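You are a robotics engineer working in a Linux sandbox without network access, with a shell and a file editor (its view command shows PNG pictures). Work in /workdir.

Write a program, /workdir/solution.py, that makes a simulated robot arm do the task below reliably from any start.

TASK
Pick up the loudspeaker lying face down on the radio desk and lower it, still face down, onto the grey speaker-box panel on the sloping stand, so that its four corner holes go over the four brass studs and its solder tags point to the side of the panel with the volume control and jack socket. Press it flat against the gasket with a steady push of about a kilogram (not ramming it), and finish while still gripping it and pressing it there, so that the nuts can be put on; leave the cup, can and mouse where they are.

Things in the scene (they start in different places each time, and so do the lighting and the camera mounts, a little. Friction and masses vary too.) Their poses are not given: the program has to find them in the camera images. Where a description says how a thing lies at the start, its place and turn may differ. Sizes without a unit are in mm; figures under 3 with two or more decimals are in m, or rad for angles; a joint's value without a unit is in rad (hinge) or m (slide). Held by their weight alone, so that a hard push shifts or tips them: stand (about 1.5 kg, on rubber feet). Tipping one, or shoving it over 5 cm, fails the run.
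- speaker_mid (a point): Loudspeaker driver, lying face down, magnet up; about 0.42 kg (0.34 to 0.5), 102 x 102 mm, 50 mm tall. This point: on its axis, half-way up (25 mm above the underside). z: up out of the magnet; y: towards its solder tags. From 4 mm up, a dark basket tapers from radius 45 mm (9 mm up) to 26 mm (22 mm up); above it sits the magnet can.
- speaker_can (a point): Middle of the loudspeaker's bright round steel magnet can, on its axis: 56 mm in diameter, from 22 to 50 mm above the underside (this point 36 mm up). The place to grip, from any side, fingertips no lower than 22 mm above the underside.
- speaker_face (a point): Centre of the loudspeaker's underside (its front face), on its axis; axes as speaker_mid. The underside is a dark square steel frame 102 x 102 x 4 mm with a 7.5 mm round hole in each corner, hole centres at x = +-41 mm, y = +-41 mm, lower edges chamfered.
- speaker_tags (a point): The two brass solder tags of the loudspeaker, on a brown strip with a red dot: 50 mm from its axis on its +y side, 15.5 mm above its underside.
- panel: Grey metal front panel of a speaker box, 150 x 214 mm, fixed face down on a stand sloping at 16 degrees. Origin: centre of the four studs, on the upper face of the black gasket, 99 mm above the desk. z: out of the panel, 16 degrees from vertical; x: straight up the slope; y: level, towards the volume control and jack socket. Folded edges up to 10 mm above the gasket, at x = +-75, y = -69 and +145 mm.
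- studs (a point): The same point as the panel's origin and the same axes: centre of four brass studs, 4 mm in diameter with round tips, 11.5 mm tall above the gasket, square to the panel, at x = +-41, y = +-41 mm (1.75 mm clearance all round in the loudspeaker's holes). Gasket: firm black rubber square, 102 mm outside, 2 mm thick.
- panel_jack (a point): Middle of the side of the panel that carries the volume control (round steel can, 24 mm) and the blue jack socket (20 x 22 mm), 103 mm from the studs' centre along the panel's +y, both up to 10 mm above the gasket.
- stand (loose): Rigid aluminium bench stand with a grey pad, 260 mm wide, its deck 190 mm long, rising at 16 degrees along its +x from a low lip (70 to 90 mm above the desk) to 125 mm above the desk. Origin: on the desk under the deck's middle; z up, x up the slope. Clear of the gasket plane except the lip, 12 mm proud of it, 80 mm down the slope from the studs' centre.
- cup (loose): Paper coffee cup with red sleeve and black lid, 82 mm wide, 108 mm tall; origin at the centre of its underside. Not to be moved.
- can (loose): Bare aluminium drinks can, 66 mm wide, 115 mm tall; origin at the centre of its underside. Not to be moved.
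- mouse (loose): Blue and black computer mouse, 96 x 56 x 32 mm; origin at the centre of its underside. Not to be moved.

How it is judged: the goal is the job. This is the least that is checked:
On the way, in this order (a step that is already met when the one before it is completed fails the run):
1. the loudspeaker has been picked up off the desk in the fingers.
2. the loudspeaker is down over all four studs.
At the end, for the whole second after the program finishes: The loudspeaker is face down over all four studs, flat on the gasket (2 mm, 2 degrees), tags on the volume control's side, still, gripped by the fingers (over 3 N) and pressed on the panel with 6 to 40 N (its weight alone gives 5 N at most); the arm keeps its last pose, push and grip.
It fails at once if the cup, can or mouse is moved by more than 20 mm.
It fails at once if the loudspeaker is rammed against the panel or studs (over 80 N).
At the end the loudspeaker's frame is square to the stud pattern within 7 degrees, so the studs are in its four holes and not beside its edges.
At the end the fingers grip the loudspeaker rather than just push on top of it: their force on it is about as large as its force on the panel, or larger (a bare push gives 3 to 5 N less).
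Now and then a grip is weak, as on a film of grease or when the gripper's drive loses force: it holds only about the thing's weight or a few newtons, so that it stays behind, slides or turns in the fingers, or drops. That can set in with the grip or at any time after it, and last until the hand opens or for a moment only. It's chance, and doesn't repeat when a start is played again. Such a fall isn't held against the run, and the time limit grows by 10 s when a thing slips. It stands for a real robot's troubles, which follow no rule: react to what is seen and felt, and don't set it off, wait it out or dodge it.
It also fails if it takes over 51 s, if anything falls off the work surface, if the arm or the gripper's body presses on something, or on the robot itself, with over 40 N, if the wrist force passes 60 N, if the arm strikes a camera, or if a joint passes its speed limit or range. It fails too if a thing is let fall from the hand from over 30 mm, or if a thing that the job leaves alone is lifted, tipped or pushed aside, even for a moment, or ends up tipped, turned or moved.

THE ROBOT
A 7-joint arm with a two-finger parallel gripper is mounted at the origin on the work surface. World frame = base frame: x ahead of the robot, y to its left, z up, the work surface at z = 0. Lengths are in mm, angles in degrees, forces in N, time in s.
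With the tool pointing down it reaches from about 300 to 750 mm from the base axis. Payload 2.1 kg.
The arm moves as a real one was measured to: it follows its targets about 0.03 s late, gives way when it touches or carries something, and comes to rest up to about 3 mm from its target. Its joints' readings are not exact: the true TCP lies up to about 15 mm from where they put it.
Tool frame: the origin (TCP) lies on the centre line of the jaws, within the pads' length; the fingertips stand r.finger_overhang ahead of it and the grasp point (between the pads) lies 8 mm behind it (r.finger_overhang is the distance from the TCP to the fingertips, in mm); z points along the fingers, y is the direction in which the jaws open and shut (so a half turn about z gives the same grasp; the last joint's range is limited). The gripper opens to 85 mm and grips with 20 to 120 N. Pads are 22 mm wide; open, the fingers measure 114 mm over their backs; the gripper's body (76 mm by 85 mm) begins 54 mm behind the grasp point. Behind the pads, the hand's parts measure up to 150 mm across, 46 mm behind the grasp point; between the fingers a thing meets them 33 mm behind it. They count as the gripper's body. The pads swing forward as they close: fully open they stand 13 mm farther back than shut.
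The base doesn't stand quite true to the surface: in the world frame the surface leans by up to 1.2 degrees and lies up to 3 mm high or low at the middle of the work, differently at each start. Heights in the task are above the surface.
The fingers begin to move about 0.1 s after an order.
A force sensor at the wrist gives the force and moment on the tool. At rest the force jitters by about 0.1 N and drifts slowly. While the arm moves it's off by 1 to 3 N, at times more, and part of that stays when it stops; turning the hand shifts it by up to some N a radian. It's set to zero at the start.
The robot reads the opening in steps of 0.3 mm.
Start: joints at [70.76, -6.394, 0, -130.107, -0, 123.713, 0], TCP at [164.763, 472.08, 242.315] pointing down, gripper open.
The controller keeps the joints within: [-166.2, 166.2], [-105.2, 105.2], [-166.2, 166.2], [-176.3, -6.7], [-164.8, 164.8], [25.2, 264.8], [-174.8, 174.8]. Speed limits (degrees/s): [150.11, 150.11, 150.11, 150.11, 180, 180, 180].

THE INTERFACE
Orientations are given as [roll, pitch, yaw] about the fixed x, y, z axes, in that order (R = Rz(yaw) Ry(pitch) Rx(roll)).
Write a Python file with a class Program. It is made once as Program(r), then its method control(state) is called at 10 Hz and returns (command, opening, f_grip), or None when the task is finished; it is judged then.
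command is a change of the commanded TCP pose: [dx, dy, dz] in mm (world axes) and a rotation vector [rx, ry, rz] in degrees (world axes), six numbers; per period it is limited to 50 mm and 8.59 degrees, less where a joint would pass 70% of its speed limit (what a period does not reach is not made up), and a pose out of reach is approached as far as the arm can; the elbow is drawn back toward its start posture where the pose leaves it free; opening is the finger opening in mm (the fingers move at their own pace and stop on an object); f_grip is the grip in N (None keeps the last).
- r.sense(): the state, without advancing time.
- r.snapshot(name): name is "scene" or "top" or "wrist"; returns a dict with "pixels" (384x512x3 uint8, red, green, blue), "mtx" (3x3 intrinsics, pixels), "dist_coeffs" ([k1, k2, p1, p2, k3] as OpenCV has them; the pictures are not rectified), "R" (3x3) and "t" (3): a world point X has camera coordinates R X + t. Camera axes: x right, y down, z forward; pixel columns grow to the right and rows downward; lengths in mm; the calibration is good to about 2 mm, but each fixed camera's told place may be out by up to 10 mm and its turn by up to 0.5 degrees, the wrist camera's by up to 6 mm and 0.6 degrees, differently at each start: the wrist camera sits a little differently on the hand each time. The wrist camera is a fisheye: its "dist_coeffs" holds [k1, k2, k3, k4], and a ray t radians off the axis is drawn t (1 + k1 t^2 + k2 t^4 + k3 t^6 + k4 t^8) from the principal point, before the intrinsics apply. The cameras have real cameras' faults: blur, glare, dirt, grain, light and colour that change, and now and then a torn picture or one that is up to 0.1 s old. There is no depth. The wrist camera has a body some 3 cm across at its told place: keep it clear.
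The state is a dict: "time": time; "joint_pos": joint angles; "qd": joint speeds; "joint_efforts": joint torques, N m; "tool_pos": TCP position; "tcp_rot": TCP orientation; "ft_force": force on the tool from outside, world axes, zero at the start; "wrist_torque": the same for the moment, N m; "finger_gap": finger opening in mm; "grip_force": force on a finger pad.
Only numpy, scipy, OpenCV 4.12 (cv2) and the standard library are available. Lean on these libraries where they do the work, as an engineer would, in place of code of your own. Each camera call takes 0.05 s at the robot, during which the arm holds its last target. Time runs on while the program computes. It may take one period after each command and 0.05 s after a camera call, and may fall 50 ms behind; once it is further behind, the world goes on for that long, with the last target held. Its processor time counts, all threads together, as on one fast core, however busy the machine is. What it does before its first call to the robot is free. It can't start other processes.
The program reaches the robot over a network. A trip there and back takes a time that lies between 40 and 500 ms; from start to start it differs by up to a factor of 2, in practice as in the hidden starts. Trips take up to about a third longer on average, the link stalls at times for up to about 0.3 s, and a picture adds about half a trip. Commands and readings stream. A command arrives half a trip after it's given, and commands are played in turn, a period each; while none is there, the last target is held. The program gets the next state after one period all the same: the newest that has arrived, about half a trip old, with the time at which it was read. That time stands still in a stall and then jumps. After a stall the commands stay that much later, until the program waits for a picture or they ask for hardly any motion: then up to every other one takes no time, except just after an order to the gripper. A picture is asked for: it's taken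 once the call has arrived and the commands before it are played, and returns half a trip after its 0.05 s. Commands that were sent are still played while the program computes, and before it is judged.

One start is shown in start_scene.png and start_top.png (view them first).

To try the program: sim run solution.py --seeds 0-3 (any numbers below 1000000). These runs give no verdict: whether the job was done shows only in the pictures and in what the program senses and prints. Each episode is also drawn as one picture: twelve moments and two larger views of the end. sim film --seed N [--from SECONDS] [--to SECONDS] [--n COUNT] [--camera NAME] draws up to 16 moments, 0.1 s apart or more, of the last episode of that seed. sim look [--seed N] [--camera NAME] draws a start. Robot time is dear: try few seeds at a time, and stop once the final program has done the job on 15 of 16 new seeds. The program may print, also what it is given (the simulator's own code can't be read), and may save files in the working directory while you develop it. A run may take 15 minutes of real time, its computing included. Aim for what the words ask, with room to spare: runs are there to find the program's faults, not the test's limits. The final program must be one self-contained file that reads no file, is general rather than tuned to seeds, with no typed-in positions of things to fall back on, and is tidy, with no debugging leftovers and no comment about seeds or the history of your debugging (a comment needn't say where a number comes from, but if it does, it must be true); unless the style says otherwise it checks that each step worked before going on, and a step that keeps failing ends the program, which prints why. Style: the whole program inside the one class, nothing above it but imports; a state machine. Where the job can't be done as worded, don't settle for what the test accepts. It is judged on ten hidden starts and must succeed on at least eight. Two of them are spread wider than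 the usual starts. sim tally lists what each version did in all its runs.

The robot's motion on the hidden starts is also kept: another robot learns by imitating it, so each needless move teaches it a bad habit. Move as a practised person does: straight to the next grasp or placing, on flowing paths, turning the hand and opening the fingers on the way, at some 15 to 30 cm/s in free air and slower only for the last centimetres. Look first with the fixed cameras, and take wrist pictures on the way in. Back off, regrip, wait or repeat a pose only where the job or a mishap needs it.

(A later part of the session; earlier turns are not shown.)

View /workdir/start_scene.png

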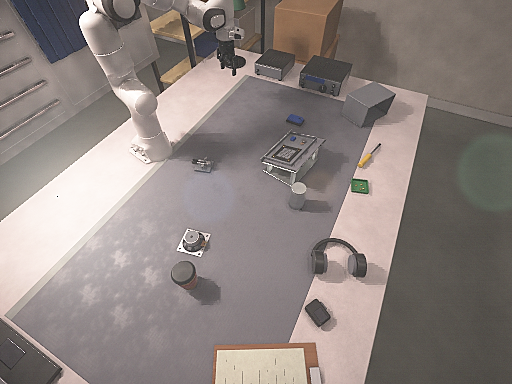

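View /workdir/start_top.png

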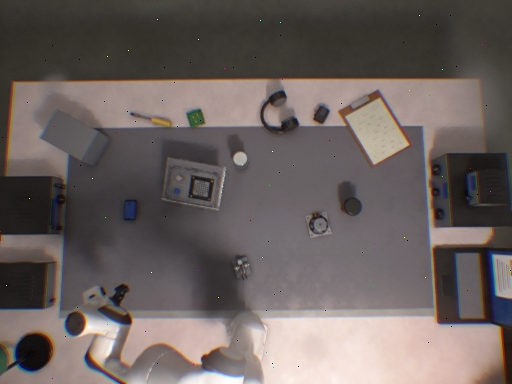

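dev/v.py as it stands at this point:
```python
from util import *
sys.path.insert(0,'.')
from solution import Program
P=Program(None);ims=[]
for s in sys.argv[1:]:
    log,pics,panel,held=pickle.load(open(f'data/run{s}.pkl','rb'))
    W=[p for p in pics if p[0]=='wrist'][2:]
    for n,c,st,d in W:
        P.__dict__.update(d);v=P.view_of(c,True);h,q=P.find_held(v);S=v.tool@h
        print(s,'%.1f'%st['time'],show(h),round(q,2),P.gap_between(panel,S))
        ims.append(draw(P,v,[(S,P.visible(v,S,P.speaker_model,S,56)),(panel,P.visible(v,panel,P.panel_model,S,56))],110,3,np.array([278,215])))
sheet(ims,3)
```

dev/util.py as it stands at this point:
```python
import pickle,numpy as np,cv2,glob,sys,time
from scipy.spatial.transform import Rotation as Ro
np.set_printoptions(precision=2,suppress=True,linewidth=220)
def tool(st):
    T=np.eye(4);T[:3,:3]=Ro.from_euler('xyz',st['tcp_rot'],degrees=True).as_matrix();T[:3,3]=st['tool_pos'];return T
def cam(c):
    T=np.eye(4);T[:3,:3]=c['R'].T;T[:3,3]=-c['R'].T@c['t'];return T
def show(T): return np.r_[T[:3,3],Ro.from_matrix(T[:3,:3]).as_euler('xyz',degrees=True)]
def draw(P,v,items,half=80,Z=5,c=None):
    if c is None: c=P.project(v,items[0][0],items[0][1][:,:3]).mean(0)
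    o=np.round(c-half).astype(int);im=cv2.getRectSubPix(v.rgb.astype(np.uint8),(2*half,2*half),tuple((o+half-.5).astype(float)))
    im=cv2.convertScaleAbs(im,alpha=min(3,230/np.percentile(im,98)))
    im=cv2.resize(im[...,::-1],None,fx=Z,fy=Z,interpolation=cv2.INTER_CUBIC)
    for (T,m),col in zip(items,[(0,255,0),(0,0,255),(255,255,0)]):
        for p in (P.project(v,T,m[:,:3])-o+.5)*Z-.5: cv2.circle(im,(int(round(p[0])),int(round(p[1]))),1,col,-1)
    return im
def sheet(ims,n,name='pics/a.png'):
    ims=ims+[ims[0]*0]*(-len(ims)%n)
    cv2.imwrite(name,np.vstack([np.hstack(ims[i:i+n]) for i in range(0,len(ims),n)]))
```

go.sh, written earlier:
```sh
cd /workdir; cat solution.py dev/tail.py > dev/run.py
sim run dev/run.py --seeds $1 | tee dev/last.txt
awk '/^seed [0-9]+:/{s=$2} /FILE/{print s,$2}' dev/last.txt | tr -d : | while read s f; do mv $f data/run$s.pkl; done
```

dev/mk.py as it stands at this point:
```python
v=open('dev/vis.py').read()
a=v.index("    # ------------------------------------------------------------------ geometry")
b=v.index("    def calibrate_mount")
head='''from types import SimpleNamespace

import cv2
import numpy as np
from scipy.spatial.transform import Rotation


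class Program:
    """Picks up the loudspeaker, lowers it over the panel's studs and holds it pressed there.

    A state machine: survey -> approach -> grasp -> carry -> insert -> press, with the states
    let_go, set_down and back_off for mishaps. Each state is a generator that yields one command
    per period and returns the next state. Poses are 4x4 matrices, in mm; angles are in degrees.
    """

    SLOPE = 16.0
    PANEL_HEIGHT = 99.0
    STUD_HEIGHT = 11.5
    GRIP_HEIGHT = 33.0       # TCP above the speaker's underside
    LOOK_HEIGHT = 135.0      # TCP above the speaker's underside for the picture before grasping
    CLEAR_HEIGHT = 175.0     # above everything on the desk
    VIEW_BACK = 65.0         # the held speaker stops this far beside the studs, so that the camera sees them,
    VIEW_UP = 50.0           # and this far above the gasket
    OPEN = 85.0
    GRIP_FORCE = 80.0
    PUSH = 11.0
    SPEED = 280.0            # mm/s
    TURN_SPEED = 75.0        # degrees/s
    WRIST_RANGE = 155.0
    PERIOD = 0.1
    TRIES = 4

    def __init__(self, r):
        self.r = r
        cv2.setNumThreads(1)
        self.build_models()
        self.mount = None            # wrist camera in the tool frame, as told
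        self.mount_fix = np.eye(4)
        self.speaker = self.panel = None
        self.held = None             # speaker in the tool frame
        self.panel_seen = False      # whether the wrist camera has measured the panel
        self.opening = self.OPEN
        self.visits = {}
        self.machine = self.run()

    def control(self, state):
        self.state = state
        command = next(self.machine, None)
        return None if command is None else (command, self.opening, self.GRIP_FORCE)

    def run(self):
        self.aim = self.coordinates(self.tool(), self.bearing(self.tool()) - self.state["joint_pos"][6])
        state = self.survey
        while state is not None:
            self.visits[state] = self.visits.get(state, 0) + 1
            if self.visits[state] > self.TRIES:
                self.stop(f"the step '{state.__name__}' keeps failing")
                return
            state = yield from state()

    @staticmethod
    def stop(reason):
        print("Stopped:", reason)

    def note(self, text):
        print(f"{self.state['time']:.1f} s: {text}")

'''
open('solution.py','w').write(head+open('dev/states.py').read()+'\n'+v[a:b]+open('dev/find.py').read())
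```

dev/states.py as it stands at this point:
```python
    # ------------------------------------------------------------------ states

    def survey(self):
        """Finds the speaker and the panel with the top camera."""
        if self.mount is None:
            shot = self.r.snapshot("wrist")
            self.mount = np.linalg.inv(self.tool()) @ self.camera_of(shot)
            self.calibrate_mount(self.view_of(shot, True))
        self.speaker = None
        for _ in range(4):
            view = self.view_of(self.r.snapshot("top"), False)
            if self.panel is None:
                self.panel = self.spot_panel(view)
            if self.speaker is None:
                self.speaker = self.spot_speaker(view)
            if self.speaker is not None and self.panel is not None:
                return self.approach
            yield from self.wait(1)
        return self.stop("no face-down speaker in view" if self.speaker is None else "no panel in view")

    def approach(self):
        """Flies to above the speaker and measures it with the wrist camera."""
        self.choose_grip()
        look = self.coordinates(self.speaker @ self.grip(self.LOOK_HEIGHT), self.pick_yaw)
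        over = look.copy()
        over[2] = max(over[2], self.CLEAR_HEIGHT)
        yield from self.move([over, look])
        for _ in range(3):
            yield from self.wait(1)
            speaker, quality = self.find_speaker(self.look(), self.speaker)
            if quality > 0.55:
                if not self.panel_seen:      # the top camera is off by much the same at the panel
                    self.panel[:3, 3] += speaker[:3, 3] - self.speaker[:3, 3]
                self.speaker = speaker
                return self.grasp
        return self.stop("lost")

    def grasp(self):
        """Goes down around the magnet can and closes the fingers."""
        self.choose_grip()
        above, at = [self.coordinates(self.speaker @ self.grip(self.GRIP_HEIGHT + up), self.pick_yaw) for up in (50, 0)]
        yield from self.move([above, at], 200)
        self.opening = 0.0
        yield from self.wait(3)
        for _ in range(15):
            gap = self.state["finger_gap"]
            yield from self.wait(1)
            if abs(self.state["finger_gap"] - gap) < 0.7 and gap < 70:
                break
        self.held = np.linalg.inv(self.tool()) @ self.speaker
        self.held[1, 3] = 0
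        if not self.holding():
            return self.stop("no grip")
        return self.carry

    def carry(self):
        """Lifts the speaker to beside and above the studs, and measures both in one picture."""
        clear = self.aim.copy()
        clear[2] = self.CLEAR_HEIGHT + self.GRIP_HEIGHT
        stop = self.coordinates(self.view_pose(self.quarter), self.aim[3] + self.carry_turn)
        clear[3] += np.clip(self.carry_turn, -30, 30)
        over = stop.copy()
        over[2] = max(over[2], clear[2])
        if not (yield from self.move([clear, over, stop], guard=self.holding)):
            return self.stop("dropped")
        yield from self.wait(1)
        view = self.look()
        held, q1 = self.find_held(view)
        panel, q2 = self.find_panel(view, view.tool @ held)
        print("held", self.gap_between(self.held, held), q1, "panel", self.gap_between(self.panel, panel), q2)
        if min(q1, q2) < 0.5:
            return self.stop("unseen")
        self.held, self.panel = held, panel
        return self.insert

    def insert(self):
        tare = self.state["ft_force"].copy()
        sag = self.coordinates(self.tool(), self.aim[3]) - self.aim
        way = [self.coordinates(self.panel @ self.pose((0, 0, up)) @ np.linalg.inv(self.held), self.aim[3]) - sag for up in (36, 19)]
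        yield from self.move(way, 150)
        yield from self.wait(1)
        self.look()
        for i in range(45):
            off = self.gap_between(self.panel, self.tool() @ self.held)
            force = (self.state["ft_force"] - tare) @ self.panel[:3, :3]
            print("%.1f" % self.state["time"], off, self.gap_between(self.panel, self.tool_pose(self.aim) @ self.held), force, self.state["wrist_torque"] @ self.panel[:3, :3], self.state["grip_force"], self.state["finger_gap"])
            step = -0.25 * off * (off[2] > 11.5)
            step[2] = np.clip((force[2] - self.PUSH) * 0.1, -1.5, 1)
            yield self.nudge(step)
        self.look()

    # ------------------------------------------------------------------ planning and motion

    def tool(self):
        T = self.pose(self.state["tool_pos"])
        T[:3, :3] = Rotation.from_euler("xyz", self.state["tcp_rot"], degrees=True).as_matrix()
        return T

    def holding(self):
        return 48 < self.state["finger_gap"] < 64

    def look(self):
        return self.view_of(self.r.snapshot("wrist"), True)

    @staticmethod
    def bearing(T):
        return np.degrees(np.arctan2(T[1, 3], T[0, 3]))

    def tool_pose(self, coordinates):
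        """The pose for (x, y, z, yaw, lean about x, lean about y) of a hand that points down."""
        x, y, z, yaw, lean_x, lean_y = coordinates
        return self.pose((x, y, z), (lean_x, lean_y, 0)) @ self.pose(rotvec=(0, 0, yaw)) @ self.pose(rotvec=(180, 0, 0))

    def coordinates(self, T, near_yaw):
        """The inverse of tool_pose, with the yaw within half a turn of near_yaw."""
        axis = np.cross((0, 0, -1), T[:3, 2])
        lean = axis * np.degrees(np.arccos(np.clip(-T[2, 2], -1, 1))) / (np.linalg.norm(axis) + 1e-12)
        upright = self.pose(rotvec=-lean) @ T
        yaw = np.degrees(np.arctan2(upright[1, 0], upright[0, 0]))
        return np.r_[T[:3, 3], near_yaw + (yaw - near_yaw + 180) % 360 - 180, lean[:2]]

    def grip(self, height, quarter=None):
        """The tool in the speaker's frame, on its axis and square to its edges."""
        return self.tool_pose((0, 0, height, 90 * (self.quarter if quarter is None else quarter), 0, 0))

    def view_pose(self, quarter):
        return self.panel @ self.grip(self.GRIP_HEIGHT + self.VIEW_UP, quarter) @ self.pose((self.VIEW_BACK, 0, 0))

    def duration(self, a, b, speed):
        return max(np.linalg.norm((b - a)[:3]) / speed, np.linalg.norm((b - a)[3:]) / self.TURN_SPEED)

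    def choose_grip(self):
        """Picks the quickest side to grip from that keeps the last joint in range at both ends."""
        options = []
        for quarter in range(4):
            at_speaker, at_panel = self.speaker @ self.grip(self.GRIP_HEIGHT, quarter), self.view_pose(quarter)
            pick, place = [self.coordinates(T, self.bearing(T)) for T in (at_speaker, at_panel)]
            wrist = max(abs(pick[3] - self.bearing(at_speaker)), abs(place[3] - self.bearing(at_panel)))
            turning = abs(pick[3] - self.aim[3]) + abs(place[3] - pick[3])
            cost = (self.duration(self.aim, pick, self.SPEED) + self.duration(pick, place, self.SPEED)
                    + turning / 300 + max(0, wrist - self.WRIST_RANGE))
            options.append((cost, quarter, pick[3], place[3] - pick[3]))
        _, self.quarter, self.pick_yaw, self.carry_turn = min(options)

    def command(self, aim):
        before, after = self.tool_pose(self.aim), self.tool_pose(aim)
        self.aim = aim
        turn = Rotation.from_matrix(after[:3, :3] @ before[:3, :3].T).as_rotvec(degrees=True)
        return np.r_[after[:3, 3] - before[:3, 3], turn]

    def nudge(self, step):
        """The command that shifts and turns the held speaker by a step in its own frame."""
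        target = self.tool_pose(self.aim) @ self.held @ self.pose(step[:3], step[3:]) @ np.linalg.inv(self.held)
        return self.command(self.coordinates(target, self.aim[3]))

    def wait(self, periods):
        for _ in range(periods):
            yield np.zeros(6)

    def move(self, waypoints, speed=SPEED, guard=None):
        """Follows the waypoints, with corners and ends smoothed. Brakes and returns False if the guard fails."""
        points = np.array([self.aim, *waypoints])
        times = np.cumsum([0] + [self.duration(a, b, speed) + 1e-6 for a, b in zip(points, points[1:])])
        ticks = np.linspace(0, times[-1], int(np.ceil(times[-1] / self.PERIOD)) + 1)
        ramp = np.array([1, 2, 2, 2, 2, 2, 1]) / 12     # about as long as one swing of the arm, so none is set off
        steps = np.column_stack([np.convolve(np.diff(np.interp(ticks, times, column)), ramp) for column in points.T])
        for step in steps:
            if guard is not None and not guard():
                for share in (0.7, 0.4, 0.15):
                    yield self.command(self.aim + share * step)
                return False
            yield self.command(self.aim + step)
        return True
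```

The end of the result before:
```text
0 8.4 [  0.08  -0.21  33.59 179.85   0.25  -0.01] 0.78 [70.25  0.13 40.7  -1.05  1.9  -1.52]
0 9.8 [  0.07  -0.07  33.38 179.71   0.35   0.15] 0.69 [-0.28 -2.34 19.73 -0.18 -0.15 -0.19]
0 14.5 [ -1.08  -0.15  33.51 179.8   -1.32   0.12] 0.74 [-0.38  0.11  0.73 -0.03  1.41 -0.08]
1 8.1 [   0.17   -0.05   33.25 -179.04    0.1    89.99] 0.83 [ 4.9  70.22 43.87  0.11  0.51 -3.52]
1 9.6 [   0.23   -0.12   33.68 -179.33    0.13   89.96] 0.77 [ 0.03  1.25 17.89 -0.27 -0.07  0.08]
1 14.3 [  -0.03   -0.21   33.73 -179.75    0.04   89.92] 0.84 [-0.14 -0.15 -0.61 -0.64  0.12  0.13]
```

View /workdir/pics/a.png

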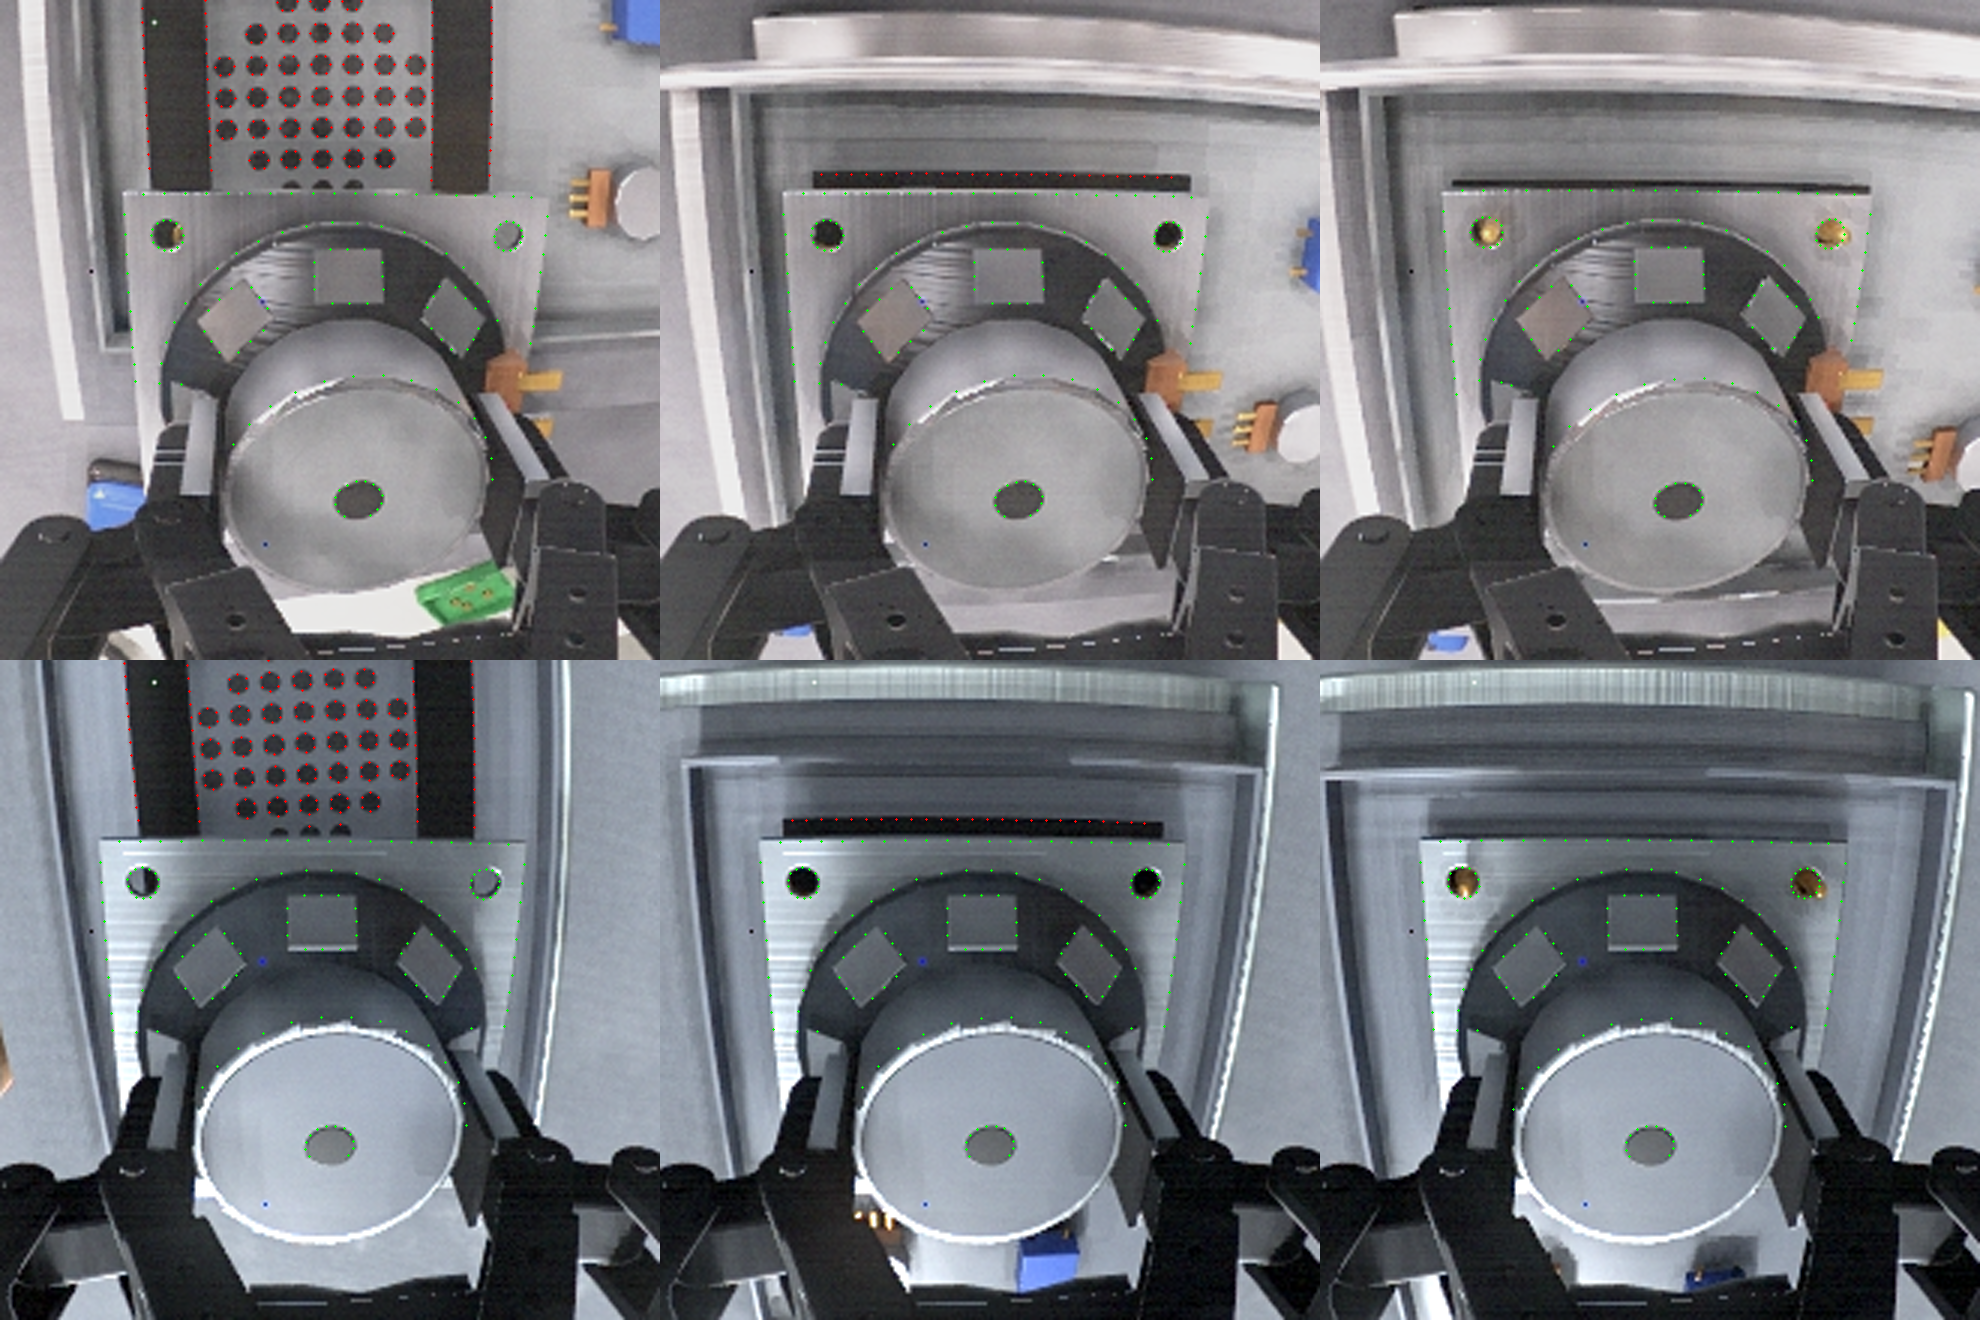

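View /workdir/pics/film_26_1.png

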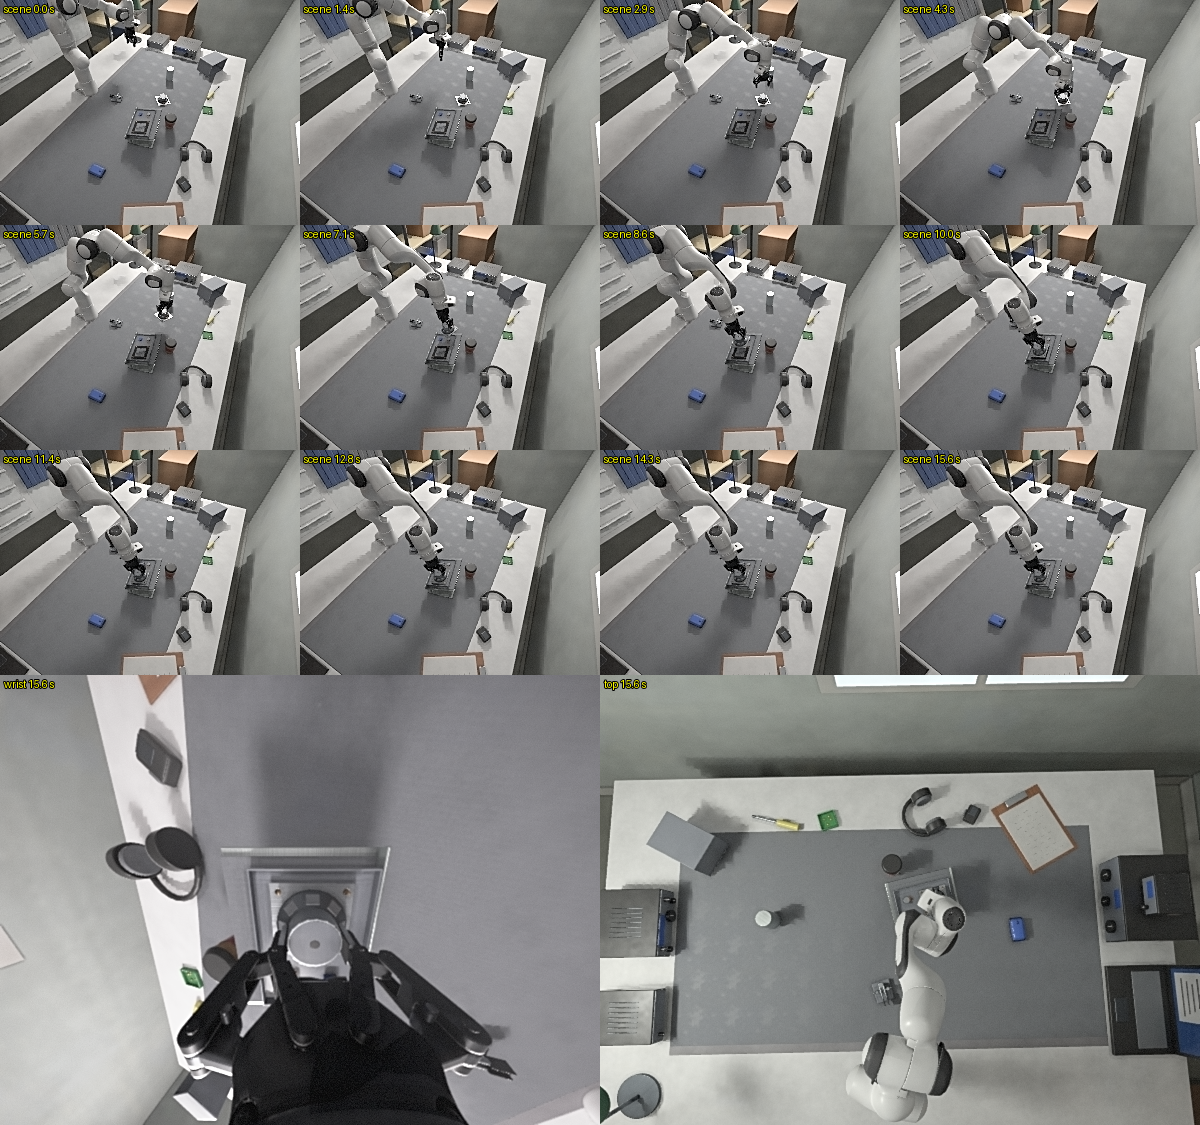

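```bash
cd /workdir; python3 - <<'E'
s=open('dev/states.py').read()
a=s.index("        yield from self.wait(1)\n        self.look()");b=s.index("    # ------------------------------------------------------------------ planning")
s=s[:a]+'''        ax=np.linalg.inv(self.held)[:3,:3]
        rock=[np.zeros(3)]*24+[ax[:,0]*.25]*6+[-ax[:,0]*.25]*12+[ax[:,0]*.25]*6+[ax[:,1]*.25]*6+[-ax[:,1]*.25]*12+[ax[:,1]*.25]*6
        for i,rk in enumerate(rock):
            off = self.gap_between(self.panel, self.tool() @ self.held)
            force = (self.state["ft_force"] - tare) @ self.panel[:3, :3]
            if i==8: t0=self.state["wrist_torque"].copy();f0=force
            if i>10 and i%2==0: print("%.1f" % self.state["time"], off, force-f0, (self.state["wrist_torque"]-t0) @ self.panel[:3, :3])
            step = -0.25 * off * (off[2] > 11.5)
            step[2] = np.clip((force[2] - self.PUSH) * 0.15, -1.5, 1)
            step[3:]+=rk
            yield self.nudge(step)
        self.look()

'''+s[b:]
s=s.replace('''                self.speaker = speaker
''','''                self.speaker = speaker; print("normal",np.degrees(speaker[:2,2]),quality)
''').replace("        self.held, self.panel = held, panel\n","        self.held, self.panel = held, panel;print(self.quarter,np.degrees((panel@self.pose(rotvec=(0,16,0)))[:2,2]))\n")
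open('dev/states.py','w').write(s)
E
python3 dev/mk.py; bash dev/go.sh 2-4; python3 dev/v.py 2 3 4
```

```text
seed 2: ran (19.17 s, 0.12 s of it while the program computed)
  peaks (forces smoothed over 0.04 s; joint_speed as a share of its limit): {'wrist_N': 14.73, 'joint_speed': 0.48}
  printed:
    normal [-0.65 -0.36] 0.9182209469153515
    held [ 0.16 -0.2   0.77 -0.38  0.28  0.11] 0.8828715365239295 panel [ 1.56  0.06  1.82 -0.04 -1.91 -1.52] 1.0
    3 [-1.95 -0.01]
    11.6 [ 0.13 -0.01  3.81  0.   -0.   -0.  ] [ 0.2   0.31 -0.47] [-0.  0. -0.]
    11.8 [ 0.19 -0.27  1.42 -0.05 -0.02  0.01] [-1.57 -1.9   8.59] [-0.3   1.07  0.1 ]
    12.0 [ 0.23 -0.33  1.39 -0.18 -0.13  0.03] [-3.09 -1.88 14.55] [-0.27  1.83  0.06]
    12.2 [ 0.24 -0.3   1.42 -0.16 -0.14  0.02] [-2.84 -1.98 12.99] [-0.28  1.72  0.09]
    12.4 [ 0.26 -0.21  1.5  -0.1  -0.12 -0.01] [-2.63 -2.1   9.76] [-0.3   1.44  0.15]
    12.6 [ 0.24 -0.18  1.52 -0.07 -0.11  0.02] [-2.23 -1.82  8.8 ] [-0.22  1.28  0.09]
    12.8 [ 0.22 -0.19  1.5  -0.07 -0.12  0.03] [-2.41 -1.67 10.59] [-0.22  1.42  0.07]
    13.0 [ 0.22 -0.21  1.5  -0.11 -0.16  0.03] [-3.   -1.94 12.35] [-0.25  1.7   0.07]
    13.2 [ 0.25 -0.23  1.69 -0.3  -0.5   0.05] [-4.71 -3.18 17.3 ] [-0.54  2.36  0.07]
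    13.4 [ 0.2  -0.09  2.25 -0.2  -1.    0.05] [-3.54 -3.   12.49] [-0.46  1.77  0.1 ]
    13.6 [ 0.14 -0.02  2.73 -0.15 -1.39  0.06] [-2.64 -1.45  8.2 ] [-0.14  1.31  0.08]
    13.8 [ 0.06  0.03  2.77 -0.03 -1.18 -0.02] [-0.99 -0.6   3.25] [-0.02  0.59  0.06]
    14.0 [ 0.14 -0.09  2.11 -0.09 -0.65  0.  ] [-2.15 -1.27  7.19] [-0.11  1.08  0.1 ]
    14.2 [ 0.18 -0.21  1.57 -0.14 -0.2  -0.  ] [-2.95 -1.42 11.61] [-0.17  1.57  0.08]
    14.4 [ 0.22 -0.23  1.14 -0.14  0.31  0.  ] [-2.68 -1.49 10.14] [-0.14  1.37  0.11]
    14.6 [ 0.19 -0.26  0.91 -0.1   0.8  -0.  ] [-3.44 -1.61  8.62] [-0.25  0.86  0.07]
    14.8 [ 0.21 -0.21  1.1  -0.08  1.12 -0.01] [-4.38 -2.41 10.09] [-0.46  0.91  0.03]
    15.0 [ 0.19 -0.23  0.89 -0.13  0.88  0.02] [-5.21 -3.68 12.68] [-0.71  1.11  0.01]
    15.2 [ 0.28 -0.2   0.9  -0.23  0.51  0.04] [-4.13 -3.55 16.24] [-0.68  2.05  0.09]
    15.4 [ 0.25 -0.08  1.36 -0.22  0.05  0.06] [-2.64 -2.6  11.68] [-0.41  1.46  0.1 ]
    15.6 [ 0.24 -0.09  1.64 -0.49 -0.07  0.07] [-2.29 -2.27  9.35] [-0.33  1.18  0.13]
    15.8 [ 0.23 -0.05  2.04 -1.01 -0.06  0.07] [-2.15 -2.19  8.54] [-0.33  1.08  0.13]
    16.0 [ 0.24 -0.11  2.3  -1.43 -0.12  0.08] [-2.67 -2.19  9.94] [-0.23  1.3   0.13]
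    16.2 [ 0.27 -0.2   2.12 -1.22 -0.13  0.05] [-3.   -1.64  9.92] [-0.03  1.56  0.14]
    16.4 [ 0.26 -0.2   1.73 -0.67 -0.13  0.04] [-3.3  -1.34  9.91] [-0.05  1.56  0.13]
    16.6 [ 0.26 -0.12  1.48 -0.19 -0.09  0.02] [-3.97 -1.51 12.59] [-0.17  1.83  0.12]
    16.8 [ 0.29  0.07  1.4   0.16 -0.03  0.02] [-4.1  -1.82 13.99] [-0.28  2.02  0.11]
    17.0 [ 0.3   0.42  1.48  0.8  -0.01  0.02] [-2.92 -0.68  9.18] [-0.23  1.46  0.1 ]
    17.2 [ 0.36  0.58  1.55  1.21  0.02 -0.03] [-2.48  0.02  6.75] [-0.17  1.1   0.04]
    17.4 [ 0.27  0.56  1.58  1.02 -0.06  0.02] [-1.71 -0.93  7.47] [-0.4   0.92  0.04]
    FILE /workdir/data/r_66183.pkl
seed 3: ran (18.39 s, 0.05 s of it while the program computed)
  peaks (forces smoothed over 0.04 s; joint_speed as a share of its limit): {'wrist_N': 11.83, 'joint_speed': 0.28}
  printed:
    normal [-2.22 -0.31] 0.8662832494608196
    held [-0.05  0.74  0.43  0.21  0.43 -0.11] 0.8730366492146598 panel [-4.32 -2.2  -0.39 -0.61 -1.68  2.84] 1.0
    3 [-1.71  1.33]
    10.8 [ 0.02  0.    3.02 -0.    0.   -0.  ] [ 0.47 -0.17 -0.15] [ 0.   -0.01  0.01]
    11.0 [ 0.04 -0.28  1.43  0.   -0.    0.01] [-0.13  0.06  4.  ] [0.2  0.35 0.04]
    11.1 [ 0.03 -0.41  1.13  0.03  0.02  0.02] [-0.25 -0.01  5.83] [0.28 0.51 0.06]
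    11.4 [ 0.01 -0.58  0.75  0.06  0.05  0.03] [-0.64 -0.04  8.9 ] [0.37 0.73 0.06]
    11.6 [-0.01 -0.65  0.61  0.08  0.06  0.02] [-1.05 -0.03 10.15] [0.45 0.87 0.04]
    11.8 [-0.01 -0.67  0.58  0.09  0.08  0.02] [-1.21 -0.03 10.56] [0.47 0.91 0.04]
    12.0 [-0.01 -0.68  0.57  0.09  0.09  0.02] [-1.31  0.07 10.47] [0.46 0.95 0.04]
    12.2 [ 0.03 -0.72  0.57  0.11  0.07  0.01] [-1.97  0.35 10.97] [0.55 1.23 0.05]
    12.4 [ 0.02 -0.81  0.7   0.11 -0.23 -0.03] [-2.65  1.56 14.53] [0.92 1.61 0.06]
    12.6 [ 0.01 -0.86  1.16  0.05 -0.72 -0.04] [-2.18  1.67 13.08] [0.88 1.47 0.05]
    12.8 [-0.03 -0.83  1.59  0.05 -1.16 -0.05] [-2.    0.86 11.31] [0.68 1.22 0.06]
    13.0 [-0.03 -0.63  1.75  0.02 -0.98  0.01] [-0.51  0.34  6.46] [0.44 0.64 0.04]
    13.2 [ 0.03 -0.53  1.39  0.01 -0.5   0.04] [-1.   -0.13  6.84] [0.28 0.75 0.09]
    13.4 [ 0.03 -0.64  0.82  0.04 -0.01  0.04] [-0.96 -0.19  8.06] [0.36 0.82 0.07]
    13.6 [-0.01 -0.77  0.56  0.05  0.42  0.03] [-2.85  0.51  9.51] [0.55 0.59 0.13]
    13.8 [-0.   -0.79  0.85  0.04  0.89  0.05] [-3.6   0.48 11.7 ] [0.64 0.64 0.13]
    14.0 [ 0.03 -0.79  1.21  0.04  1.31  0.05] [-3.58  0.79 11.49] [0.64 0.77 0.15]
    14.2 [ 0.02 -0.89  1.04 -0.01  1.17  0.02] [-4.4   2.19 13.03] [0.99 0.89 0.18]
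    14.4 [ 0.02 -0.92  0.66 -0.02  0.64  0.02] [-3.52  1.74 11.08] [0.96 0.76 0.18]
    14.6 [ 0.05 -0.94  0.52 -0.05  0.23  0.01] [-2.46  0.97  9.94] [0.76 1.   0.12]
    14.8 [ 0.11 -0.94  0.7  -0.33  0.15  0.03] [-2.7   0.66 10.27] [0.71 1.16 0.08]
    14.9 [ 0.15 -0.96  0.96 -0.76  0.12  0.04] [-2.64  0.3  11.19] [0.68 1.22 0.08]
    15.2 [ 0.19 -0.94  1.35 -1.29  0.12  0.03] [-2.5   0.25 11.87] [0.64 1.22 0.07]
    15.4 [ 0.11 -0.96  1.4  -1.28  0.12 -0.01] [-1.38  0.63 10.98] [0.75 0.92 0.09]
    15.6 [ 0.02 -0.72  1.52 -0.84  0.08 -0.04] [-0.33  0.29  7.04] [0.54 0.53 0.05]
    15.8 [-0.02 -0.73  1.15 -0.34  0.09 -0.04] [0.05 0.51 6.47] [0.5  0.52 0.06]
    16.0 [-0.07 -0.82  0.62  0.16  0.11 -0.03] [-0.29  0.32  8.22] [0.56 0.67 0.07]
    16.2 [-0.09 -0.58  0.47  0.67  0.14 -0.  ] [-1.    1.25 10.29] [0.59 0.92 0.09]
    16.4 [-0.14 -0.31  0.42  1.17  0.17  0.  ] [-1.41  1.98 11.8 ] [0.62 1.07 0.1 ]
    16.6 [-0.07 -0.29  0.42  1.28  0.16 -0.01] [-2.42  1.97 12.21] [0.6  1.36 0.01]
    FILE /workdir/data/r_51805.pkl
seed 4: ran (18.62 s, 0.05 s of it while the program computed)
  peaks (forces smoothed over 0.04 s; joint_speed as a share of its limit): {'wrist_N': 12.54, 'joint_speed': 0.29}
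  printed:
    normal [-0.15  0.52] 0.9186295503211991
    held [-0.24 -0.09  0.31  0.35  0.26  0.1 ] 0.888622754491018 panel [-5.39  6.19  2.39 -0.57  0.43 -1.04] 1.0
    2 [0.47 0.18]
    11.1 [-0.49 -0.01 -0.2  -0.04 -0.09  0.06] [-2.79 -1.68  8.22] [-0.27  0.71  0.05]
    11.3 [-0.45 -0.01 -0.24 -0.07 -0.12  0.07] [-4.   -2.24 11.  ] [-0.34  1.    0.06]
    11.5 [-0.38  0.   -0.24 -0.1  -0.15  0.1 ] [-4.34 -2.25 11.73] [-0.33  1.1   0.06]
    11.7 [-0.31  0.01 -0.22 -0.13 -0.19  0.13] [-4.44 -2.34 12.36] [-0.34  1.17  0.07]
    11.9 [-0.26  0.03 -0.21 -0.16 -0.21  0.14] [-4.56 -2.56 12.91] [-0.36  1.21  0.09]
    12.1 [-0.28  0.05 -0.2  -0.17 -0.22  0.11] [-4.49 -2.77 13.07] [-0.42  1.23  0.14]
    12.3 [-0.28  0.08 -0.16 -0.18 -0.22  0.08] [-4.2  -2.44 11.82] [-0.41  1.15  0.17]
    12.5 [-0.3   0.11 -0.13 -0.2  -0.23  0.1 ] [-3.57 -2.94 11.57] [-0.5   0.99  0.12]
    12.8 [-0.36  0.15  0.23 -0.59 -0.2   0.08] [-2.55 -2.19  9.2 ] [-0.36  0.64  0.09]
    12.9 [-0.35  0.16  0.59 -1.09 -0.22  0.08] [-3.24 -2.89 11.71] [-0.42  0.85  0.08]
    13.2 [-0.28  0.15  0.79 -1.34 -0.22  0.08] [-4.35 -2.35 11.95] [-0.3   1.15  0.1 ]
    13.3 [-0.26  0.15  0.46 -0.98 -0.2   0.06] [-5.41 -3.01 13.9 ] [-0.47  1.41  0.14]
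    13.5 [-0.28  0.17  0.14 -0.49 -0.19  0.06] [-4.39 -2.56 10.42] [-0.41  1.14  0.14]
    13.7 [-0.31  0.16 -0.23 -0.   -0.17  0.06] [-4.06 -2.49  9.88] [-0.43  1.07  0.16]
    13.9 [-0.13  0.34 -0.51  0.5  -0.19  0.02] [-2.81 -1.04  9.32] [-0.7   0.7  -0.01]
    14.1 [ 0.16  0.48 -0.3   0.86 -0.17 -0.07] [-3.05 -1.11 11.47] [-1.02  0.84 -0.11]
    14.3 [ 0.15  0.46 -0.06  1.14 -0.19 -0.07] [-2.52 -1.07 11.24] [-1.02  0.68 -0.08]
    14.5 [ 0.09  0.44 -0.22  0.89 -0.23 -0.04] [-1.23 -0.38  7.99] [-0.58  0.28 -0.13]
    14.7 [ 0.1   0.4  -0.54  0.38 -0.22 -0.05] [-2.31 -2.21 10.17] [-0.4   0.59 -0.06]
    14.9 [ 0.2   0.35 -0.41  0.1  -0.18  0.01] [-3.44 -2.2  11.92] [-0.19  0.88  0.  ]
    15.1 [ 0.01  0.31 -0.36  0.06  0.28 -0.01] [-3.88 -2.13 11.66] [-0.18  0.89  0.06]
    15.3 [-0.09  0.26 -0.18  0.04  0.77 -0.01] [-4.17 -2.03 11.98] [-0.17  0.9   0.07]
    15.6 [-0.08  0.3   0.03  0.03  1.04  0.  ] [-4.08 -2.82 11.93] [-0.46  0.81  0.03]
    15.8 [-0.06  0.35 -0.16 -0.06  0.69  0.03] [-4.83 -3.47 13.38] [-0.63  1.    0.02]
    15.9 [ 0.07  0.4  -0.25 -0.03  0.22  0.03] [-3.98 -3.11 11.91] [-0.52  0.91  0.01]
    16.1 [ 0.29  0.47 -0.24 -0.03 -0.31  0.02] [-3.47 -2.92 11.23] [-0.45  0.89 -0.  ]
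    16.4 [ 0.54  0.51 -0.23 -0.02 -0.82  0.02] [-3.03 -2.96 10.88] [-0.4   0.94 -0.  ]
    16.6 [ 0.79  0.55 -0.22 -0.02 -1.33  0.02] [-2.21 -2.64 11.24] [-0.33  0.99  0.01]
    16.7 [ 0.89  0.54 -0.21 -0.02 -1.57  0.02] [-1.83 -1.8  10.93] [-0.19  0.94  0.04]
    16.9 [ 0.69  0.49 -0.26  0.07 -1.18 -0.01] [-1.84 -1.07  9.27] [0.01 0.81 0.07]
    FILE /workdir/data/r_43605.pkl
seed 2 drawn, picture: /workdir/pics/film_29_2.png
seed 3 drawn, picture: /workdir/pics/film_29_3.png
seed 4 drawn, picture: /workdir/pics/film_29_4.png
3 run
2 9.2 [ -0.54  -0.16  32.47 179.72  -0.23 -90.12] 0.88 [ -1.74 -63.94  46.63  -0.24   2.55   1.6 ]
2 17.9 [  -0.77   -0.16   32.49 -179.87   -0.29  -90.25] 0.89 [ 0.23  0.29  1.52  0.52 -0.08  0.14]
3 8.3 [  -0.96    0.05   33.22 -179.72   -0.44  -89.9 ] 0.87 [  0.84 -60.65  46.44   1.02   2.32  -2.97]
3 17.1 [  -1.55    0.06   33.4  -178.71   -0.55  -89.86] 0.86 [ 0.05 -0.21  0.27  1.34  0.26 -0.05]
4 8.7 [  -0.55   -0.09   32.94 -179.69   -0.16  179.89] 0.89 [-61.05  -8.17  44.54   0.9    0.1    1.09]
4 17.3 [  -0.38   -0.1    32.72 -179.72   -0.52  179.91] 0.87 [ 0.19  0.42 -0.1   0.03 -0.18 -0.03]
```

```bash
cd /workdir; cat > dev/l.py <<'E'
from util import *
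log,pics,panel,held=pickle.load(open(f'data/run{sys.argv[1]}.pkl','rb'))
a,b=map(float,sys.argv[2:4]);k=int(sys.argv[4]) if len(sys.argv)>4 else 1
for st,aim,op,name in log[::k]:
    if a<=st['time']<=b: print('%.2f'%st['time'],name,st['tool_pos'].round(1),aim.round(1),'J7 %.0f est %.0f'%(st['joint_pos'][6],np.degrees(np.arctan2(aim[1],aim[0]))-aim[3]),op,'%.1f %.1f'%(st['finger_gap'],st['grip_force']),st['ft_force'].round(1))
E
python3 dev/l.py 4 3.2 10
```

```text
3.25 approach [572.7 -70.6 172.5] [594.5 -96.4 150.1  84.9  -0.    0. ] J7 -96 est -94 85.0 85.1 0.0 [ 1.  -0.1  0.2]
3.36 approach [583.  -84.3 162. ] [ 597.3 -100.1  143.    85.    -0.     0. ] J7 -99 est -94 85.0 85.1 0.0 [ 1.  -0.4  0.1]
3.45 approach [590.  -92.7 154.4] [ 598.  -101.   137.3   85.    -0.     0. ] J7 -100 est -95 85.0 85.1 0.0 [ 1.7 -0.7 -0.1]
3.55 approach [595.  -98.8 147.8] [ 598. -101.  135.   85.   -0.    0.] J7 -101 est -95 85.0 85.1 0.0 [ 0.9 -0.6  0. ]
3.65 approach [ 597.  -101.4  141.4] [ 598. -101.  135.   85.   -0.    0.] J7 -102 est -95 85.0 85.1 0.0 [ 0.6 -0.1 -0.7]
3.76 grasp [ 598.  -100.9  135.8] [ 598.6 -101.1  133.5   85.1   -0.    -0. ] J7 -102 est -95 85.0 85.1 0.0 [ 0.3  0.3 -0.5]
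3.97 grasp [ 598.6 -100.8  134.3] [ 600.2 -101.3  129.1   85.4   -0.1   -0. ] J7 -101 est -95 85.0 85.1 0.0 [ 0.3 -0.2 -0.2]
4.17 grasp [ 598.8 -100.6  134.8] [ 602.6 -101.6  121.6   85.9   -0.2   -0. ] J7 -101 est -95 85.0 85.1 0.0 [ 0.3 -0.2  0.3]
4.28 grasp [ 598.8 -100.4  134.6] [ 605.2 -101.9  111.    86.4   -0.2   -0.1] J7 -101 est -96 85.0 85.1 0.0 [ 0.4 -0.3  0.2]
4.37 grasp [ 598.8 -100.   133.6] [ 607.8 -102.3   97.3   86.9   -0.3   -0.1] J7 -101 est -96 85.0 85.1 0.0 [0.3 0.1 0.3]
4.47 grasp [ 599.8 -100.3  129.2] [ 610.5 -102.7   81.9   87.4   -0.4   -0.1] J7 -101 est -97 85.0 85.1 0.0 [-0.  -0.   0.7]
4.58 grasp [ 602.3 -100.9  119.1] [ 612.6 -103.    68.1   87.8   -0.5   -0.1] J7 -102 est -97 85.0 85.1 0.0 [0.2 0.5 0.1]
4.67 grasp [ 604.7 -101.1  108.7] [ 613.5 -103.2   57.2   88.    -0.5   -0.2] J7 -102 est -98 85.0 85.1 0.0 [0.7 0.4 0.2]
4.78 grasp [ 607.6 -101.8   91.8] [ 613.7 -103.3   49.3   88.    -0.5   -0.2] J7 -103 est -98 85.0 85.1 0.0 [ 0.4 -0.7  1.3]
4.88 grasp [ 609.9 -102.6   76.2] [ 613.8 -103.3   44.6   88.    -0.5   -0.2] J7 -103 est -98 85.0 85.1 0.0 [0.6 0.1 0.2]
4.98 grasp [ 611.9 -103.    62.3] [ 613.8 -103.3   43.    88.    -0.5   -0.2] J7 -103 est -98 85.0 85.1 0.0 [ 0.3 -0.  -0.6]
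5.08 grasp [ 613.  -102.9   52.6] [ 613.8 -103.3   43.    88.    -0.5   -0.2] J7 -103 est -98 0.0 85.1 0.0 [ 0.7  0.9 -0.5]
5.17 grasp [ 613.2 -102.7   47.6] [ 613.8 -103.3   43.    88.    -0.5   -0.2] J7 -103 est -98 0.0 85.1 0.0 [ 0.7  0.1 -0.6]
5.28 grasp [ 613.3 -102.6   43.8] [ 613.8 -103.3   43.    88.    -0.5   -0.2] J7 -103 est -98 0.0 85.1 0.0 [ 0.4 -0.3  0. ]
5.38 grasp [ 613.4 -102.7   42.8] [ 613.8 -103.3   43.    88.    -0.5   -0.2] J7 -103 est -98 0.0 85.1 0.0 [0.1 0.1 0.1]
5.48 grasp [ 614.  -102.9   43. ] [ 613.8 -103.3   43.    88.    -0.5   -0.2] J7 -103 est -98 0.0 77.3 0.0 [ 0.6 -0.1  0.2]
5.58 grasp [ 614.1 -102.8   42.8] [ 613.8 -103.3   43.    88.    -0.5   -0.2] J7 -103 est -98 0.0 64.7 0.0 [ 0.6 -0.   0. ]
5.67 grasp [ 614.6 -102.8   44.2] [ 613.8 -103.3   43.    88.    -0.5   -0.2] J7 -102 est -98 0.0 54.0 86.1 [ 1.3 -0.5 -1.6]
5.78 carry [ 613.9 -102.6   43.2] [ 613.8 -103.3   45.3   88.4   -0.5   -0.2] J7 -102 est -98 0.0 54.0 86.4 [-0.   0.2 -3.4]
5.87 carry [ 614.  -102.6   43.2] [ 613.8 -103.3   52.3   89.7   -0.5   -0.2] J7 -102 est -99 0.0 54.0 87.0 [-0.4  0.2  1.2]
5.98 carry [ 614.  -102.6   43.2] [ 613.8 -103.3   64.    91.8   -0.5   -0.2] J7 -102 est -101 0.0 54.0 86.9 [-0.7  0.3  1.4]
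6.08 carry [ 614.  -102.7   43.2] [ 613.8 -103.3   80.3   94.8   -0.5   -0.2] J7 -102 est -104 0.0 54.0 86.9 [ 0.4 -0.1 -1.4]
6.17 carry [ 614.2 -102.8   43.8] [ 613.8 -103.3  101.3   98.6   -0.5   -0.2] J7 -102 est -108 0.0 54.0 86.4 [ 0.4 -0.1 -5.9]
6.28 carry [ 615.  -102.8   49.4] [ 613.7 -103.1  126.7  103.3   -0.5   -0.2] J7 -103 est -113 0.0 54.0 86.4 [ 0.1 -0.5 -6.9]
6.38 carry [ 615.6 -102.6   64. ] [ 612.4 -100.6  151.9  108.3   -0.5   -0.3] J7 -105 est -118 0.0 54.0 86.4 [ 0.8 -0.2 -6.1]
6.47 carry [ 615.4 -102.7   83.9] [609.  -93.9 172.4 113.2  -0.6  -0.7] J7 -108 est -122 0.0 54.0 86.3 [ 0.6 -1.2 -5.6]
6.58 carry [ 615.  -102.6  106.2] [603.4 -83.1 188.2 118.   -0.7  -1.2] J7 -111 est -126 0.0 54.0 86.3 [ 0.3 -0.1 -6.2]
6.67 carry [ 615.  -102.   131.7] [595.8 -68.1 199.4 122.7  -0.8  -2. ] J7 -116 est -129 0.0 54.0 86.3 [ 1.2 -1.3 -5.1]
6.78 carry [613.8 -99.  158.1] [586.  -49.  205.9 127.2  -0.9  -3. ] J7 -120 est -132 0.0 54.0 86.3 [ 1.1 -1.4 -4.4]
6.88 carry [610.2 -91.1 178.9] [574.2 -25.9 208.  131.7  -1.1  -4.3] J7 -124 est -134 0.0 54.0 86.3 [ 1.7 -1.5 -3.3]
6.98 carry [603.5 -76.9 192.8] [561.5  -1.  208.  136.1  -1.3  -5.6] J7 -127 est -136 0.0 54.0 86.3 [ 3.1 -1.1 -3.5]
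7.08 carry [595.2 -61.7 200.6] [548.8  23.9 208.  140.5  -1.5  -6.9] J7 -130 est -138 0.0 54.0 86.3 [ 1. -2. -4.]
7.18 carry [584.3 -39.1 206.9] [536.   48.8 208.  145.   -1.7  -8.2] J7 -132 est -140 0.0 54.0 86.3 [ 2.1 -1.9 -3.5]
7.28 carry [571.4 -14.  207.8] [523.3  73.8 208.  149.4  -1.9  -9.6] J7 -134 est -141 0.0 54.0 86.4 [ 2.2 -0.9 -3.4]
7.38 carry [558.8  10.1 206.2] [510.6  98.7 208.  153.8  -2.1 -10.9] J7 -135 est -143 0.0 54.0 86.4 [ 0.6 -1.1 -5.1]
7.47 carry [545.7  35.2 205.4] [498.2 122.9 207.2 158.1  -2.3 -12.2] J7 -136 est -144 0.0 54.0 86.3 [ 1.1 -0.1 -4.1]
7.58 carry [531.9  61.5 206.1] [487.2 144.4 203.4 161.9  -2.4 -13.3] J7 -137 est -145 0.0 54.0 86.3 [ 1.  -1.1 -4.1]
7.67 carry [519.9  84.4 206.4] [478.3 161.7 197.2 165.   -2.6 -14.2] J7 -138 est -146 0.0 54.0 86.3 [ 2.2  0.  -3.5]
7.78 carry [505.6 111.7 205.9] [471.6 174.9 191.  167.3  -2.7 -14.9] J7 -138 est -147 0.0 54.0 86.3 [ 1.9 -0.8 -3.7]
7.88 carry [494.  133.4 204.6] [467.  183.9 184.8 168.9  -2.7 -15.4] J7 -138 est -147 0.0 54.0 86.3 [ 2.5  0.4 -3.4]
7.97 carry [482.7 153.5 200.5] [464.5 188.8 178.6 169.8  -2.8 -15.7] J7 -137 est -148 0.0 54.0 86.3 [ 0.6  1.  -4.1]
8.08 carry [473.3 169.8 192.9] [463.8 190.2 173.2 170.   -2.8 -15.8] J7 -136 est -148 0.0 54.0 86.3 [ 0.9  0.1 -5. ]
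8.18 carry [467.5 179.6 187.1] [463.8 190.2 170.8 170.   -2.8 -15.8] J7 -135 est -148 0.0 54.0 86.3 [ 0.9 -0.3 -4.1]
8.28 carry [463.8 186.9 181.4] [463.8 190.2 170.8 170.   -2.8 -15.8] J7 -134 est -148 0.0 54.0 86.3 [ 1.1  1.  -3.9]
8.38 insert [462.1 190.4 175.3] [464.9 190.1 170.9 170.   -2.8 -15.8] J7 -133 est -148 0.0 54.0 86.3 [ 1.   0.8 -4.3]
8.84 insert [462.9 190.8 168.2] [468.2 190.  170.9 169.9  -2.8 -15.8] J7 -132 est -148 0.0 54.0 86.3 [ 1.4 -0.2 -4.3]
8.94 insert [463.4 190.4 168.5] [473.7 189.6 171.  169.8  -2.9 -15.8] J7 -132 est -148 0.0 54.0 86.3 [ 1.4 -0.2 -4.6]
9.04 insert [465.9 190.  169.5] [481.4 189.2 171.  169.7  -3.  -15.8] J7 -132 est -148 0.0 54.0 86.3 [ 0.6 -0.3 -3.7]
9.14 insert [471.2 189.7 169.6] [491.1 188.6 170.9 169.5  -3.2 -15.8] J7 -132 est -148 0.0 54.0 86.3 [ 1.2 -0.3 -3.3]
9.24 insert [479.1 189.2 169.1] [502.  187.9 169.3 169.3  -3.3 -15.8] J7 -132 est -149 0.0 54.0 86.3 [ 1.5 -0.6 -4.3]
9.34 insert [488.9 188.6 168.9] [512.  187.2 166.7 169.1  -3.5 -15.8] J7 -132 est -149 0.0 54.0 86.3 [ 1.3 -0.2 -3.6]
9.44 insert [499.8 187.8 168. ] [519.8 186.6 164.  169.   -3.6 -15.8] J7 -132 est -149 0.0 54.0 86.3 [ 1.9  0.2 -3.3]
9.55 insert [511.  187.1 164.8] [525.5 186.2 161.4 168.9  -3.6 -15.8] J7 -132 est -149 0.0 54.0 86.3 [ 2.4  0.  -3.4]
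9.65 insert [519.1 186.4 161.2] [528.9 185.9 158.7 168.9  -3.7 -15.8] J7 -131 est -150 0.0 54.0 86.3 [ 2.3 -0.4 -4.1]
9.74 insert [524.1 186.  158.9] [530.3 185.7 156.3 168.9  -3.7 -15.8] J7 -131 est -150 0.0 54.0 86.3 [ 2.  -0.5 -3.9]
9.83 insert [527.1 185.8 157. ] [530.6 185.6 155.2 168.9  -3.7 -15.8] J7 -131 est -150 0.0 54.0 86.3 [ 2.1 -0.2 -4.1]
9.94 insert [528.8 185.7 154.4] [531.4 185.5 153.9 168.8  -3.7 -15.8] J7 -131 est -150 0.0 54.0 86.3 [ 1.9 -0.1 -4. ]
```

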